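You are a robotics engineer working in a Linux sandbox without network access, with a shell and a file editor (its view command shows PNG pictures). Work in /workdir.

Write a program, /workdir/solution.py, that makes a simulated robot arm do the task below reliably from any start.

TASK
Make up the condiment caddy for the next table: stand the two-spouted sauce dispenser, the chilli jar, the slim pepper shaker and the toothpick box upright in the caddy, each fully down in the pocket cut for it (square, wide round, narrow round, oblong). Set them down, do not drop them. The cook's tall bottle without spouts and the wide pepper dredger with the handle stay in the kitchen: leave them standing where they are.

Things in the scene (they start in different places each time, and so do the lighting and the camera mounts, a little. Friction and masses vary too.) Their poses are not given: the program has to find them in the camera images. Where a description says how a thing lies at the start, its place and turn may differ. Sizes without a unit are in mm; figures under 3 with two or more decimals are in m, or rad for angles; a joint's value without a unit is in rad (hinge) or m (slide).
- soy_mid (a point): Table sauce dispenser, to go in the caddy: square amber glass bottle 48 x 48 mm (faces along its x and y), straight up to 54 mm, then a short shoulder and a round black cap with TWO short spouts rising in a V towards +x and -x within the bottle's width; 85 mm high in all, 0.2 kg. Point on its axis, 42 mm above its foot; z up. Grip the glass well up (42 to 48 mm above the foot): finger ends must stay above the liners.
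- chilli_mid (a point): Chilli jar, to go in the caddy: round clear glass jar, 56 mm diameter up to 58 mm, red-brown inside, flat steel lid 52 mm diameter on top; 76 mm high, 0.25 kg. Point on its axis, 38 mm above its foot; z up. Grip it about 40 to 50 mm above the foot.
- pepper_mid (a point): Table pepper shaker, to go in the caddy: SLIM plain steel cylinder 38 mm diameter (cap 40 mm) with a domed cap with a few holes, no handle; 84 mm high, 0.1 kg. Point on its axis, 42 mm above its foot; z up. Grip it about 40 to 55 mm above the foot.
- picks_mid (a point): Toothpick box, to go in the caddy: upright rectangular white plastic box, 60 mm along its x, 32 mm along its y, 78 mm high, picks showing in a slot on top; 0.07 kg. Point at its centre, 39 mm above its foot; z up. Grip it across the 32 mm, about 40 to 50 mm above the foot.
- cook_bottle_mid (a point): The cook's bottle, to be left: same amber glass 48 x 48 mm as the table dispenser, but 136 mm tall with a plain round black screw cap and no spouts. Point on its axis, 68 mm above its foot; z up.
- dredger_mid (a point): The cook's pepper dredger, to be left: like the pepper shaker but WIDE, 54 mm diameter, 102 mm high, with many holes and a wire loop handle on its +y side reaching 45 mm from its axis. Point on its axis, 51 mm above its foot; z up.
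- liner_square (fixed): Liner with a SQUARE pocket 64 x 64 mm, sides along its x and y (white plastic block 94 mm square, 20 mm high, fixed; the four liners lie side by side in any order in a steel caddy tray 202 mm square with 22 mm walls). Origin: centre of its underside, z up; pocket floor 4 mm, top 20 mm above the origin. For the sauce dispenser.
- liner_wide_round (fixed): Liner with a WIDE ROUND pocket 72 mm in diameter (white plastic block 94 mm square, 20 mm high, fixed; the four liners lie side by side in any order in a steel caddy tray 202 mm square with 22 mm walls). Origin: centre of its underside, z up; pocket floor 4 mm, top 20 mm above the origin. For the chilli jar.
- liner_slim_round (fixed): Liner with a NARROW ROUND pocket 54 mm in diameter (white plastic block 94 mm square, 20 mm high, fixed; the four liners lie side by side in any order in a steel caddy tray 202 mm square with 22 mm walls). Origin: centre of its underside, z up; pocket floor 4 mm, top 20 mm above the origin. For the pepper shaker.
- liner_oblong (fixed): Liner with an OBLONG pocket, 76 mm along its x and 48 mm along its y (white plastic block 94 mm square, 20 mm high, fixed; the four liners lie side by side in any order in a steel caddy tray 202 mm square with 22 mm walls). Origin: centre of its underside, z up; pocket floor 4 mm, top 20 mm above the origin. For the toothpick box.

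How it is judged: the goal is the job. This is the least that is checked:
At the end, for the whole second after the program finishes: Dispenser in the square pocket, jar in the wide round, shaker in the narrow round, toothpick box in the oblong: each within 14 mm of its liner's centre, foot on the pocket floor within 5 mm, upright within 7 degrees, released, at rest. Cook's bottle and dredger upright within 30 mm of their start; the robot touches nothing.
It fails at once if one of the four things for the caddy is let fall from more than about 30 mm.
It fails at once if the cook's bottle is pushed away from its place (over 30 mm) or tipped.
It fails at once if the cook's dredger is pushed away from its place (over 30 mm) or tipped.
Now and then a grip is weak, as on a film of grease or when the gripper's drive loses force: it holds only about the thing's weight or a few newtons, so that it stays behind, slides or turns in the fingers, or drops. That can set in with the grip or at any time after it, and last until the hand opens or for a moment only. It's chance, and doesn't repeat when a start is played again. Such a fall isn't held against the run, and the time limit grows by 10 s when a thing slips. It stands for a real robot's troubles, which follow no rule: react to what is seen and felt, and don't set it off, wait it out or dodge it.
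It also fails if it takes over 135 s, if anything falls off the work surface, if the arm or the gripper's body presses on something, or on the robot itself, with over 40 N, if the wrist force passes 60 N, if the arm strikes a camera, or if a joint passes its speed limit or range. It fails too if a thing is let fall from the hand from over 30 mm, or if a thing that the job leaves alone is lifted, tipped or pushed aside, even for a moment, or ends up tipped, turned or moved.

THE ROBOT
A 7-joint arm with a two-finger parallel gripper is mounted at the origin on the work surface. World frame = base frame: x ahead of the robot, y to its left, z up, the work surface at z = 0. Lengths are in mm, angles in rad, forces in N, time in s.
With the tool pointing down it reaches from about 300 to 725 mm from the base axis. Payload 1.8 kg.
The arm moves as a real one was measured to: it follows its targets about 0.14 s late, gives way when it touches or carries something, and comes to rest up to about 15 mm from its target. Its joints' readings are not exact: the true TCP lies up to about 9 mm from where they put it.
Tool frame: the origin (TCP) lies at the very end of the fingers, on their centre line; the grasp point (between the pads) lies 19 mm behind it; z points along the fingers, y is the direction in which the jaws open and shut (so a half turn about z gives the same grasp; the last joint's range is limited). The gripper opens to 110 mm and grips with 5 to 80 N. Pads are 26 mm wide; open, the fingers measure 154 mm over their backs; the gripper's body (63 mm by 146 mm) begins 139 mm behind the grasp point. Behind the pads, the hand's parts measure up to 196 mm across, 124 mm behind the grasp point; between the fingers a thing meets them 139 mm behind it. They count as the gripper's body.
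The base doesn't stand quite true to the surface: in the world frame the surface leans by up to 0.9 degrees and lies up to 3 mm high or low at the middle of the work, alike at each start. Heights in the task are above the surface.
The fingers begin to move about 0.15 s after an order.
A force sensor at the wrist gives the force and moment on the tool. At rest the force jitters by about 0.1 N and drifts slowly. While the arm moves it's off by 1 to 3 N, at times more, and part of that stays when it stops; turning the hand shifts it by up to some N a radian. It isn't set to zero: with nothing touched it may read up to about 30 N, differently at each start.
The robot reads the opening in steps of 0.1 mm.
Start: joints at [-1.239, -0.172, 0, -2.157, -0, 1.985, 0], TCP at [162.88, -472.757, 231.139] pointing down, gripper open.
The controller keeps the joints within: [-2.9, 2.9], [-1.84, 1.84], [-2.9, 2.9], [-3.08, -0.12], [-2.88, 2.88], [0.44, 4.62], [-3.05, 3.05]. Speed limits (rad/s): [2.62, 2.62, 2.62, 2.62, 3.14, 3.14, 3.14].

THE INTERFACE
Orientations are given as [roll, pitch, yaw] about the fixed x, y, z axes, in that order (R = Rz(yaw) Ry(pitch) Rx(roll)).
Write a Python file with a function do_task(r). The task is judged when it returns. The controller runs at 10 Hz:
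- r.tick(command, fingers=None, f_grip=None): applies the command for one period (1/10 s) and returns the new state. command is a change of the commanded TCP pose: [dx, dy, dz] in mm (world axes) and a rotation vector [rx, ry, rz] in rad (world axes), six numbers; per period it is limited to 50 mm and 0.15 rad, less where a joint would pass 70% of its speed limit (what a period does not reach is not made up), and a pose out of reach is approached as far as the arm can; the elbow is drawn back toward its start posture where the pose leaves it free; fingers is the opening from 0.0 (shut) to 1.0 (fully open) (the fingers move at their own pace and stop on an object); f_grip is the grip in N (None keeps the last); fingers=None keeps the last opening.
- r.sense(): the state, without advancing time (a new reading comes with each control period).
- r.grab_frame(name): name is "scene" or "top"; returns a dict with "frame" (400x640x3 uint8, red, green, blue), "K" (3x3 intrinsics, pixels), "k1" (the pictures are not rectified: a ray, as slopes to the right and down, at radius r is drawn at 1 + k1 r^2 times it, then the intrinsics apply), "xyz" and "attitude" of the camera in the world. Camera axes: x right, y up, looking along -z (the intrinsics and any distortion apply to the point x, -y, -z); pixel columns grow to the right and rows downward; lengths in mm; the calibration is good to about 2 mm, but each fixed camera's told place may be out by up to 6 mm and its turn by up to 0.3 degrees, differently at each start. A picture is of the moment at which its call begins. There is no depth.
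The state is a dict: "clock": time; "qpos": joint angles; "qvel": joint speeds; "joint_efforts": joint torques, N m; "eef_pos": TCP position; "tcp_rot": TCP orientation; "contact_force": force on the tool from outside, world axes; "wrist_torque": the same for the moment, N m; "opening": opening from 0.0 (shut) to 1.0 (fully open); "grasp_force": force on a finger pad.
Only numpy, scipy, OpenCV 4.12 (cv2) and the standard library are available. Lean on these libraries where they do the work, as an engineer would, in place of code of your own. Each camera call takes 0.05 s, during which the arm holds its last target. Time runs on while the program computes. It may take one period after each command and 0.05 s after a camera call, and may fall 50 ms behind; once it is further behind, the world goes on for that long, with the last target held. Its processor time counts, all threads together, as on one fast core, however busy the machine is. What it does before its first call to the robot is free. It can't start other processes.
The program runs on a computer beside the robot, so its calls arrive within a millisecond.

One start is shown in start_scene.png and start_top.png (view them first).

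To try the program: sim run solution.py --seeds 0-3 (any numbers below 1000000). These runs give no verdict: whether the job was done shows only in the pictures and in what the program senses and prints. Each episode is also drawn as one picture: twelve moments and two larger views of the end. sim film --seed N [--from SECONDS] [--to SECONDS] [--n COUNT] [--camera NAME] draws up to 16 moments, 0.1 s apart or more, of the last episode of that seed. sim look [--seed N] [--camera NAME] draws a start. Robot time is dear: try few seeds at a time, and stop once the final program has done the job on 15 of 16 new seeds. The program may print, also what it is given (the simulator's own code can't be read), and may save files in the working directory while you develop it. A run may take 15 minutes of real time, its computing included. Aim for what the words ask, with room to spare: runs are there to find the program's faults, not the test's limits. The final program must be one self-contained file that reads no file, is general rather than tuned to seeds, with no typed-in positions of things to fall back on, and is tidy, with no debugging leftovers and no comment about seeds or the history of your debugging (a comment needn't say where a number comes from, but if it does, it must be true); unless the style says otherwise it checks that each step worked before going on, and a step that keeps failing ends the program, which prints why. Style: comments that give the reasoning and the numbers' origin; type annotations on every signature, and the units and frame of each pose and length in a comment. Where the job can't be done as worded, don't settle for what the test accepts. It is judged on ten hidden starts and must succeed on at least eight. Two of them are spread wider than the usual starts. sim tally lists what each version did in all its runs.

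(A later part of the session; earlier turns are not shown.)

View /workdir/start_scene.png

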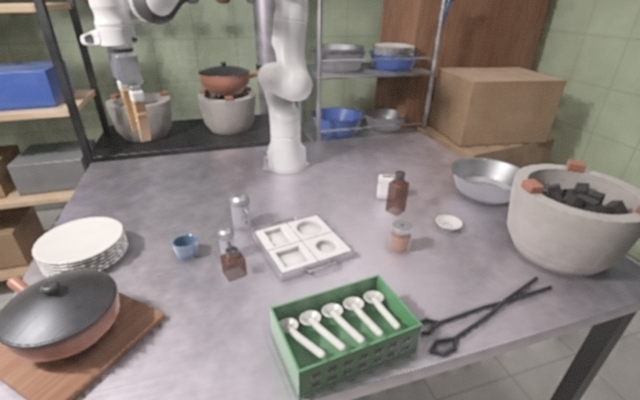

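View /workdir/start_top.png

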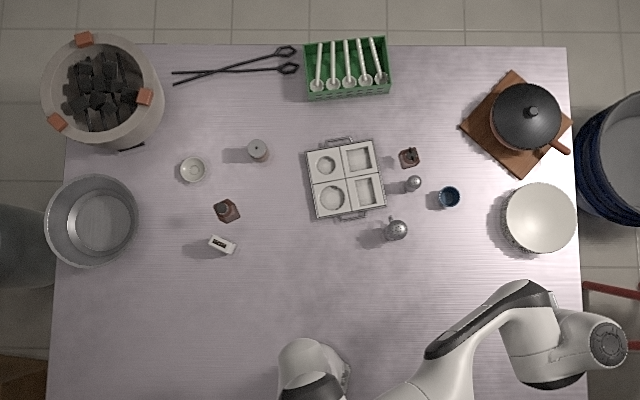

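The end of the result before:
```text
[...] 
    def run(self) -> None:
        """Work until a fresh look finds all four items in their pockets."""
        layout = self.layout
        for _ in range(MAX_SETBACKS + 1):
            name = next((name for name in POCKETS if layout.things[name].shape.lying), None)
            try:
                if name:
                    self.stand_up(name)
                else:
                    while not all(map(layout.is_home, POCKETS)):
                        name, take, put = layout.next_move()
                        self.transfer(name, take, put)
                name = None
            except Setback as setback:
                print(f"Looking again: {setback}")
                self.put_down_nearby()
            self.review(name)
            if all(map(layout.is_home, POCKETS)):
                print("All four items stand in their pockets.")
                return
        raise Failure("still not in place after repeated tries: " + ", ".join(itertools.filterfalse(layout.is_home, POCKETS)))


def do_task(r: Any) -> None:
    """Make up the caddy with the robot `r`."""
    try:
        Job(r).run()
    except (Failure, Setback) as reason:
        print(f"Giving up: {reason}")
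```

```bash
cd /workdir; wc -l solution.py; grep -n '^def \|^class ' solution.py | awk '{print $2}' | sort | uniq -d; sed -n 1,430p solution.py
```

```bash
cd /workdir; sed -n 430,850p solution.py
```

```bash
cd /workdir; sed -n 850,1260p solution.py
```

```text
1256 solution.py
"""Make up the condiment caddy: stand four table items in their pockets.

Plan: find the caddy and the items by matching 3-D outline models in both cameras; show the
fingers to the cameras to tie arm, cameras and table together; then move the items one at a
time, setting each down by touch and checking the result in the pictures.

Units are mm, rad, N and s. Poses are in the world (base) frame unless a comment says otherwise.
The `pose` of a thing is (x, y, yaw, height of its underside above the table).
"""
from __future__ import annotations

import functools
import itertools
from dataclasses import dataclass, field, replace
from typing import Any, Callable

import cv2
import numpy as np
from scipy import ndimage, optimize
from scipy.spatial.transform import Rotation

Array = np.ndarray
cv2.setNumThreads(1)  # the time of all threads is charged, so more threads gain nothing


class Failure(Exception):
    """The job cannot be finished; the message says why."""


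class Setback(Exception):
    """A step went wrong in a way that a fresh look and another try may mend."""


# ------------------------------------------------------------------------------------ shapes

EDGE_COS, EDGE_SIN, WARM, LIGHT = range(4)  # channels of a feature picture, see `features`


def ring(diameter: float, z: float) -> Array:
    """Level circle about the z axis (mm, thing's frame)."""
    a = np.linspace(0, 2 * np.pi, 32, endpoint=False)
    return np.c_[diameter / 2 * np.cos(a), diameter / 2 * np.sin(a), np.full(32, z)]


def rect(length: float, width: float, z: float) -> Array:
    """Level rectangle about the z axis, `length` along x (mm, thing's frame)."""
    return np.array([[sx * length / 2, sy * width / 2, z]
                     for sx, sy in ((1, 1), (-1, 1), (-1, -1), (1, -1))])


def dome(diameter: float, z_base: float, z_top: float) -> Array:
    """Points on a half ellipsoid standing on the circle at `z_base` (mm, thing's frame)."""
    return np.vstack([ring(diameter * np.cos(a), z_base + (z_top - z_base) * np.sin(a))
                      for a in np.linspace(0, 1.4, 5)])


@dataclass
class Shape:
    """What a thing looks like and the room it takes; mm in its own frame (origin at the foot, z up)."""
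    solids: list[Array] = field(default_factory=list)  # convex parts; each may hide those after it
    rims: list[Array] = field(default_factory=list)  # closed edges on its top
    tints: list[tuple[int, float, Array]] = field(default_factory=list)  # channel, weight, points
    size: tuple[float, float, float] = (0.0, 0.0, 0.0)  # along x, y and z
    period: float = 0.0  # turn after which it looks the same, rad; 0 if it is round
    marks: list[tuple[int, float, Array]] = field(default_factory=list)  # tints on its top only
    shoulder: float = np.inf  # height above which it is at least 10 mm narrower all round
    lying: bool = False  # then the origin is under its middle, and its top faces along +x

    @property
    def radius(self) -> float:
        """Radius (mm) of the upright cylinder that contains it."""
        return float(np.hypot(*self.size[:2]) if self.period else self.size[0]) / 2


def bottle(straight: float, neck: float, top: float, height: float) -> Shape:
    """Amber bottle; heights (mm) of the straight glass, the cap's foot, the cap's top, and in all."""
    glass = np.vstack([rect(45, 45, 1), rect(45, 45, straight), ring(27, neck)])
    cap = np.vstack([ring(25, neck), ring(25, top)])
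    amber = np.vstack([rect(36, 36, z) for z in np.linspace(8, straight - 4, 4)])
    # The black cap is all that tells a standing bottle from a lying one, so it weighs much.
    black = ring(12, top - 3)[::4]
    return Shape([glass, cap], [], [(WARM, 0.8, amber), (WARM, -0.5, black), (LIGHT, -0.4, black)],
                 (48, 48, height), np.pi / 2)


def steel_pot(diameter: float, height: float, room: float) -> Shape:
    """Steel cylinder under a slightly wider domed cap; `room` is its width with any handle (mm)."""
    cap = np.vstack([ring(diameter + 2, height - 23), dome(diameter + 2, height - 15, height)])
    body = np.vstack([ring(diameter - 1, 1), ring(diameter - 1, height - 15)])
    # The lamps glint near the top of the dome, and it darkens towards its edge.
    glint = [(LIGHT, 0.35, np.vstack([ring(k * diameter, height - 2)[::4] for k in (0.15, 0.35)])),
             (LIGHT, -0.35, ring(0.85 * diameter, height - 8)[::2])]
    return Shape([cap, body], size=(room, room, height), marks=glint)


# `size` is from the task's description. The outlines were fitted to pictures, in which most edges
# show about 1.5 mm inside their nominal place. The cup and the dish are not described: they were
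# measured in pictures, and are modelled so that the hand avoids them and nothing is mistaken for them.
SHAPES = {
    "soy": bottle(50, 58, 72, 85),
    "cook_bottle": replace(bottle(101, 110, 134, 136), shoulder=114),
    "picks": Shape([np.vstack([rect(57, 29, 1), rect(57, 29, 77)])], [rect(57, 29, 77), rect(40, 11, 77)],
                   [], (60, 32, 78), np.pi,
                   [(LIGHT, -0.4, np.vstack([rect(30, 3, 77), rect(10, 3, 77)])),  # a dark slot in a white top
                    (LIGHT, 0.3, np.vstack([rect(49, 21, 77), rect(16, 21, 77)]))]),
    "chilli": Shape([np.vstack([ring(50, 62), ring(50, 74)]), np.vstack([ring(52, 1), ring(52, 56)])],
                    [ring(50, 74)], [(WARM, 0.5, np.vstack([ring(46, 12), ring(46, 36)])[::3])], (56, 56, 76)),
    "pepper": steel_pot(38, 84, 40),
    "dredger": steel_pot(53, 101, 90),
    "cup": Shape([np.vstack([ring(39, 1), ring(56, 41)])], [ring(56, 41)],
                 [(WARM, -0.6, ring(36, 36)[::2])], (60, 60, 45)),
    "dish": Shape([ring(74, 20)], [ring(29, 4)], [], (78, 78, 22)),
}

PITCH = 96.0  # between liner centres, measured in pictures, mm
LINER_TOP = 22.0  # above the table, level with the tray's walls, mm
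POCKET_FLOOR = LINER_TOP - 16  # above the table, mm
QUARTERS = rect(PITCH, PITCH, 0)  # liner centres, mm, caddy's frame
POCKETS = {"soy": rect(64, 64, LINER_TOP), "chilli": ring(72, LINER_TOP),
           "pepper": ring(54, LINER_TOP), "picks": rect(76, 48, LINER_TOP)}
HANDLES = Shape(size=(252, 90, 34), period=np.pi)  # room for the tray's two handles, from pictures
# The seams between the liners show as a dark cross, which blur widens to about 7 mm.
SEAMS = np.array([p for t in np.linspace(-84, 84, 12) for p in ((t, 0, LINER_TOP), (0, t, LINER_TOP))])
CADDY = Shape([], [rect(91, 91, LINER_TOP) + q for q in rect(98, 98, 0)],
              [(LIGHT, -0.5, SEAMS), (LIGHT, 0.5, np.vstack([SEAMS + [8, 8, 0], SEAMS - [8, 8, 0]]))],
              (202, 202, LINER_TOP), np.pi / 2)

# One finger's thickness (mm) at distances (mm) behind the TCP: 22 and 43 follow from the hand's
# stated widths, the others were measured in pictures.
FINGER_BACK = np.array([0.0, 40.0, 85.0, 143.0])
FINGER_THICKNESS = np.array([3.0, 22.0, 38.0, 43.0])
PAD_WIDTH = 26.0  # mm
# The ends of the shut fingers as they show in pictures, mm, tool frame.
FINGER_TIPS = np.vstack([rect(24, 1, 0), rect(24, 42, -40), rect(24, 72, -85)])


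def hand_points(opening: float) -> Array:
    """Points (mm, tool frame) on the faces of the fingers when they are `opening` mm apart."""
    back = np.linspace(0, FINGER_BACK[-1], 12)
    outer = opening / 2 + np.interp(back, FINGER_BACK, FINGER_THICKNESS)
    return np.array([(x, side * y, -z) for z, edge in zip(back, outer) for y in (opening / 2, edge)
                     for side in (-1, 1) for x in (-PAD_WIDTH / 2, 0, PAD_WIDTH / 2)])


def turn(yaw: float) -> Array:
    """Rotation matrix about z by `yaw` rad."""
    c, s = np.cos(yaw), np.sin(yaw)
    return np.array([[c, -s, 0], [s, c, 0], [0, 0, 1]])


def toppled(shape: Shape) -> list[Shape]:
    """The ways in which `shape` can lie on its side: one, or two if it is oblong."""
    def lay(spin: float, thick: float, wide: float) -> Shape:
        def tip(points: Array) -> Array:
            x, y, z = (points @ turn(spin).T).T
            return np.c_[z - shape.size[2] / 2, y, thick / 2 - x]

        return Shape([tip(p) for p in shape.solids], [tip(p) for p in shape.rims],
                     [(c, w, tip(p)) for c, w, p in shape.tints], (shape.size[2], wide, thick), 2 * np.pi,
                     marks=[(c, w, tip(p)) for c, w, p in shape.marks], lying=True)

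    length, width = shape.size[:2]
    return [lay(0, length, width)] + ([lay(np.pi / 2, width, length)] if length != width else [])


@dataclass
class Find:
    """A shape at a pose, and how well it matched there."""
    shape: Shape
    pose: Array
    score: float = 0.0


# ----------------------------------------------------------------------------------- cameras

@dataclass
class Camera:
    """Pinhole camera with one radial distortion term."""
    K: Array  # pixels
    k1: float
    xyz: Array  # mm, world
    R: Array  # camera axes in the world

    def project(self, points: Array) -> Array:
        """Pixels (column, row) of world points (mm)."""
        q = (points - self.xyz) @ self.R
        slope = q[..., :2] / q[..., 2:] * [-1, 1]
        slope = slope * (1 + self.k1 * np.sum(slope ** 2, -1, keepdims=True))
        return slope * np.diag(self.K)[:2] + self.K[:2, 2]

    def nudged(self, error: Array) -> Camera:
        """This camera shifted by error[:3] (mm) and turned by error[3:] (rad), world axes."""
        return Camera(self.K, self.k1, self.xyz + error[:3],
                      Rotation.from_rotvec(error[3:]).as_matrix() @ self.R)


ZOOM = 2  # feature pictures are enlarged so that edges can be placed between pixels


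def features(picture: Array) -> Array:
    """Four-channel picture of cues that depend little on the lighting, each within -1..1.

    Edges are stored as strength times (cos, sin) of twice their direction: the match with a
    model edge is then a plain product, and texture that runs every way averages to nothing.
    WARM is red against blue and LIGHT is brightness, both relative to the surroundings.
    """
    log = np.log(picture + 12.0)  # the offset keeps noise in dark places small
    around = cv2.medianBlur(picture.astype(np.uint8), 51)
    relative = log - np.log(around.astype(np.float32) + 12.0)
    warm = cv2.GaussianBlur(relative[..., 0] - relative[..., 2], (0, 0), 0.7)
    grey = cv2.transform(log, np.full((1, 3), 1 / 3))
    light = cv2.transform(relative, np.full((1, 3), 1 / 3))
    planes = [cv2.resize(p, None, fx=ZOOM, fy=ZOOM, interpolation=cv2.INTER_CUBIC)
              for p in (cv2.GaussianBlur(grey, (0, 0), 0.5), warm, light)]
    cos = sin = power = 0.0
    for plane in planes[:2]:
        gx, gy = (cv2.Sobel(plane, -1, dx, 1 - dx, scale=ZOOM / 8) for dx in (1, 0))
        cos, sin, power = cos + gx * gx - gy * gy, sin + 2 * gx * gy, power + gx * gx + gy * gy
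    strength = np.sqrt(power) + 1e-6
    gain = 1 / (strength * (strength + 0.04))  # a 4 % step per pixel counts as half an edge
    return cv2.merge([cos * gain, sin * gain, np.tanh(planes[1] / 0.25), np.tanh(planes[2] / 0.4)])


@dataclass
class Template:
    """A shape as one camera should see it: where to read the features and how to weigh them."""
    pixels: Array  # N x 2
    weights: Array  # N x 4

    @staticmethod
    def of(parts: list[tuple[Array, Array]]) -> Template:
        """Template made of several (pixels, weights)."""
        return Template(np.vstack([pixels for pixels, _ in parts]), np.vstack([weights for _, weights in parts]))

    def score(self, cues: Array) -> float:
        """Match with the feature picture `cues` where it stands."""
        return float(self.scores(cues, np.zeros((1, 2)))[0])

    def scores(self, cues: Array, shifts: Array) -> Array:
        """Match with the feature picture `cues` for each shift (M x 2 pixels)."""
        at = ((self.pixels + 0.5) * ZOOM - 0.5).astype(np.float32) + (shifts * ZOOM).astype(np.float32)[:, None]
        values = cv2.remap(cues, at, None, cv2.INTER_LINEAR)
        return values.reshape(len(shifts), -1) @ self.weights.ravel().astype(np.float32)

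    def edges_only(self) -> Template:
        """The template without its tints, which help to tell things apart but not to place them."""
        keep = np.any(self.weights[:, :WARM], axis=1)
        return Template(self.pixels[keep], self.weights[keep])


def trace(line: Array, spacing: float, closed: bool = True) -> tuple[Array, Array]:
    """Evenly spaced points (pixels) along a polyline, and the edge weights that go with them."""
    line = np.vstack([line, line[:1]]) if closed else line
    steps = np.diff(line, axis=0)
    run = np.r_[0, np.cumsum(np.hypot(*steps.T))]
    count = max(int(run[-1] / spacing), 4)
    s = (np.arange(count) + 0.5) * run[-1] / count
    along = steps[np.searchsorted(run, s) - 1]
    double = 2 * np.arctan2(along[:, 0], -along[:, 1])  # twice the direction of the normal
    points = np.c_[np.interp(s, run, line[:, 0]), np.interp(s, run, line[:, 1])]
    return points, np.c_[np.cos(double), np.sin(double), np.zeros((count, 2))]


def tint(pixels: Array, channel: int, weight: float) -> tuple[Array, Array]:
    """Pixels, and the weights that add `weight` times their mean in one channel to a score."""
    return pixels, np.tile(np.eye(4)[channel] * weight / len(pixels), (len(pixels), 1))


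def outline(pixels: Array) -> Array:
    """Convex outline of some pixels, turning from the column axis to the row axis."""
    return cv2.convexHull(pixels.astype(np.float32))[:, 0].astype(float)


def depth_inside(hull: Array, pixels: Array) -> Array:
    """How far (pixels) each point lies inside a convex outline; negative outside."""
    side = np.roll(hull, -1, 0) - hull
    inward = side[:, ::-1] * [-1, 1] / (np.hypot(*side.T)[:, None] + 1e-9)
    return (pixels @ inward.T - np.sum(hull * inward, 1)).min(1)


def make_template(camera: Camera, shape: Shape, R: Array, origin: Array, spacing: float) -> Template:
    """Template of `shape` with its axes `R` and its origin at `origin` (mm, world)."""
    def seen(points: Array) -> Array:
        return camera.project(points @ R.T + origin)

    # The top of a lying thing shows only to a camera that it faces.
    sight = camera.xyz - origin
    top_shows = not shape.lying or R[:, 0] @ sight > 0.3 * np.linalg.norm(sight)
    parts = [trace(seen(rim), spacing) for rim in shape.rims if top_shows]
    hulls = [outline(seen(solid)) for solid in shape.solids]
    for i, hull in enumerate(hulls):
        points, weights = trace(hull, spacing)
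        for nearer in hulls[:i]:
            free = depth_inside(nearer, points) < -0.3
            points, weights = points[free], weights[free]
        parts.append((points, weights))
    count = sum(len(points) for points, _ in parts)
    parts = [(points, weights / count) for points, weights in parts]
    parts += [tint(seen(points), channel, weight)
              for channel, weight, points in shape.tints + (shape.marks if top_shows else [])]
    return Template.of(parts)


def square_grid(reach: float, step: float) -> Array:
    """Offsets (N x 2) that fill the square of half side `reach`."""
    line = np.arange(-reach, reach + step / 2, step)
    return np.stack(np.meshgrid(line, line, indexing="ij"), -1).reshape(-1, 2)


# ------------------------------------------------------------------------------- calibration

# Modified Denavit-Hartenberg rows (a mm, d mm, alpha rad) of this type of 7-joint arm.
ARM_LINKS = ((0, 333, 0), (0, 0, -np.pi / 2), (0, 316, np.pi / 2), (82.5, 0, np.pi / 2),
             (-82.5, 384, -np.pi / 2), (0, 0, np.pi / 2), (88, 0, np.pi / 2))


def jacobian(joints: Array, tcp: Array) -> Array:
    """Motion of the TCP (mm, world) per rad of each joint, 3 x 7."""
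    R, origin, columns = np.eye(3), np.zeros(3), []
    for (a, d, alpha), angle in zip(ARM_LINKS, joints):
        origin = origin + a * R[:, 0]
        R = R @ Rotation.from_euler("x", alpha).as_matrix() @ turn(angle)
        origin = origin + d * R[:, 2]
        columns.append(np.cross(R[:, 2], tcp - origin))
    return np.array(columns).T


class Calibration:
    """The errors of both cameras' poses, of the joint readings and of the table's plane.

    Together they exceed the 8 mm of play in a pocket, so they are fitted at each start to
    things seen by both cameras and to sightings of the finger tips.
    """
    # One standard deviation of each unknown, about half the limit given for it: camera place
    # (mm) and turn (rad) twice, seven joints (rad), the table's height (mm) and two slopes.
    SPREAD = np.array(([3.0] * 3 + [0.0025] * 3) * 2 + [0.004] * 7 + [2.0, 0.008, 0.008])
    TABLE_PIVOT = np.array([500.0, 0.0])  # middle of the arm's working range, mm

    def __init__(self, told: dict[str, Camera]) -> None:
        self.told = told
        self.landmarks: list[tuple[float, Array, Array]] = []  # height mm, top and scene pixels
        self.sightings: list[tuple[str, Array, Array, Array]] = []  # camera, TCP, Jacobian, pixel
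        self.adopt(np.zeros(len(self.SPREAD)))

    def adopt(self, unknowns: Array) -> None:
        """Take these values, given in standard deviations."""
        self.unknowns, errors = unknowns, unknowns * self.SPREAD
        self.cameras = {"top": self.told["top"].nudged(errors[:6]),
                        "scene": self.told["scene"].nudged(errors[6:12])}
        self.joint_errors, self.table = errors[12:19], errors[19:]

    def on_table(self, xy: Array, height: float = 0.0) -> Array:
        """World point(s) (mm) `height` above the table at `xy`."""
        z = self.table[0] + (xy - self.TABLE_PIVOT) @ self.table[1:] + height
        return np.concatenate([xy, np.asarray(z)[..., None]], -1)

    def from_top(self, pixels: Array, height: float) -> Array:
        """World point(s) (mm) `height` above the table that the top camera sees at `pixels`."""
        camera = self.cameras["top"]
        slope = (pixels - camera.K[:2, 2]) / np.diag(camera.K)[:2]
        slope = slope / (1 + camera.k1 * np.sum(slope ** 2, -1, keepdims=True))
        ray = np.concatenate([slope * [1, -1], -np.ones_like(slope[..., :1])], -1) @ camera.R.T
        above = camera.xyz[2] - self.on_table(camera.xyz[:2], height)[2]
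        return camera.xyz + ray * (above / (ray[..., :2] @ self.table[1:] - ray[..., 2]))[..., None]

    def misfits(self, unknowns: Array) -> Array:
        """Pixel errors of all observations under these values."""
        self.adopt(unknowns)
        rows = [self.cameras["scene"].project(self.from_top(top, height)) - scene
                for height, top, scene in self.landmarks]
        rows += [self.cameras[name].project(tcp + J @ self.joint_errors) - pixel
                 for name, tcp, J, pixel in self.sightings]
        return np.array(rows)

    def solve(self) -> None:
        """Fit the unknowns; a wrong observation loses its weight through the Cauchy loss."""
        def residuals(unknowns: Array) -> Array:
            error = self.misfits(unknowns).ravel() / 0.4  # matches are good to about 0.4 pixel
            return np.r_[np.sign(error) * 2 * np.sqrt(np.log1p((error / 2) ** 2)), unknowns]

        start = optimize.least_squares(lambda u: np.r_[self.misfits(u).ravel(), u], self.unknowns).x
        self.adopt(optimize.least_squares(residuals, start, xtol=1e-4).x)


# ------------------------------------------------------------------------------------ vision

# Things are looked for in front of the arm, a little beyond its range of 300 to 725 mm (mm, world).
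REACH = (270.0, 820.0)  # from the base axis
AHEAD, ASIDE = 250.0, 570.0  # least x, and largest size of y
TILE = 80.0  # side of a patch of table over which one template serves, mm
VIEW_WEIGHTS = {"top": 1.0, "scene": 0.7}  # the scene view is softer, and things hide each other in it
# The things by how boldly they show: names, candidates tried for each, and the least score that counts.
# Bare table and shadows score up to about 0.45; the bold things score 1.2 or more.
GROUPS = ((("soy", "cook_bottle", "picks", "cup"), 5, 0.9), (("chilli", "pepper", "dredger", "dish"), 20, 0.45))


class Eyes:
    """Finds things on the table in the latest pair of pictures."""

    def __init__(self, robot: Any) -> None:
        self.robot = robot
        frames = {name: robot.grab_frame(name) for name in ("top", "scene")}
        self.calibration = Calibration({
            name: Camera(f["K"], f["k1"], f["xyz"], Rotation.from_euler("xyz", f["attitude"]).as_matrix())
            for name, f in frames.items()})
        self.cues: dict[str, Array] = {}
        self.first_cues: dict[str, Array] = {}  # from before anything was moved
        self.news: dict[str, Array] = {}  # the cues, less most of the first ones
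        self.coloured = np.empty(0)

    def photograph(self, name: str, count: int) -> Array:
        """Mean of `count` frames, which takes out most of the noise."""
        return np.mean([self.robot.grab_frame(name)["frame"] for _ in range(count)], 0, dtype=np.float32)

    def look(self) -> None:
        """Take new pictures with both cameras."""
        pictures = {name: self.photograph(name, 4) for name in ("top", "scene")}
        self.cues = {name: features(picture) for name, picture in pictures.items()}
        self.first_cues = self.first_cues or self.cues
        self.news = {name: self.cues[name] - 0.7 * self.first_cues[name] for name in pictures}
        log = np.log(pictures["top"] + 12.0)
        hue = log - np.median(log, (0, 1))  # the grey table fills most of the picture
        self.coloured = (np.ptp(hue, axis=2) > 0.25).astype(np.float32)

    def template(self, name: str, shape: Shape, pose: Array, spacing: float = 1.0) -> Template:
        """Template of `shape` at `pose` for the camera `name`, with points `spacing` pixels apart."""
        return make_template(self.calibration.cameras[name], shape, turn(pose[2]),
                             self.calibration.on_table(pose[:2], pose[3]), spacing)

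    def shifts(self, name: str, shape: Shape, xy: Array, offsets: Array) -> Array:
```

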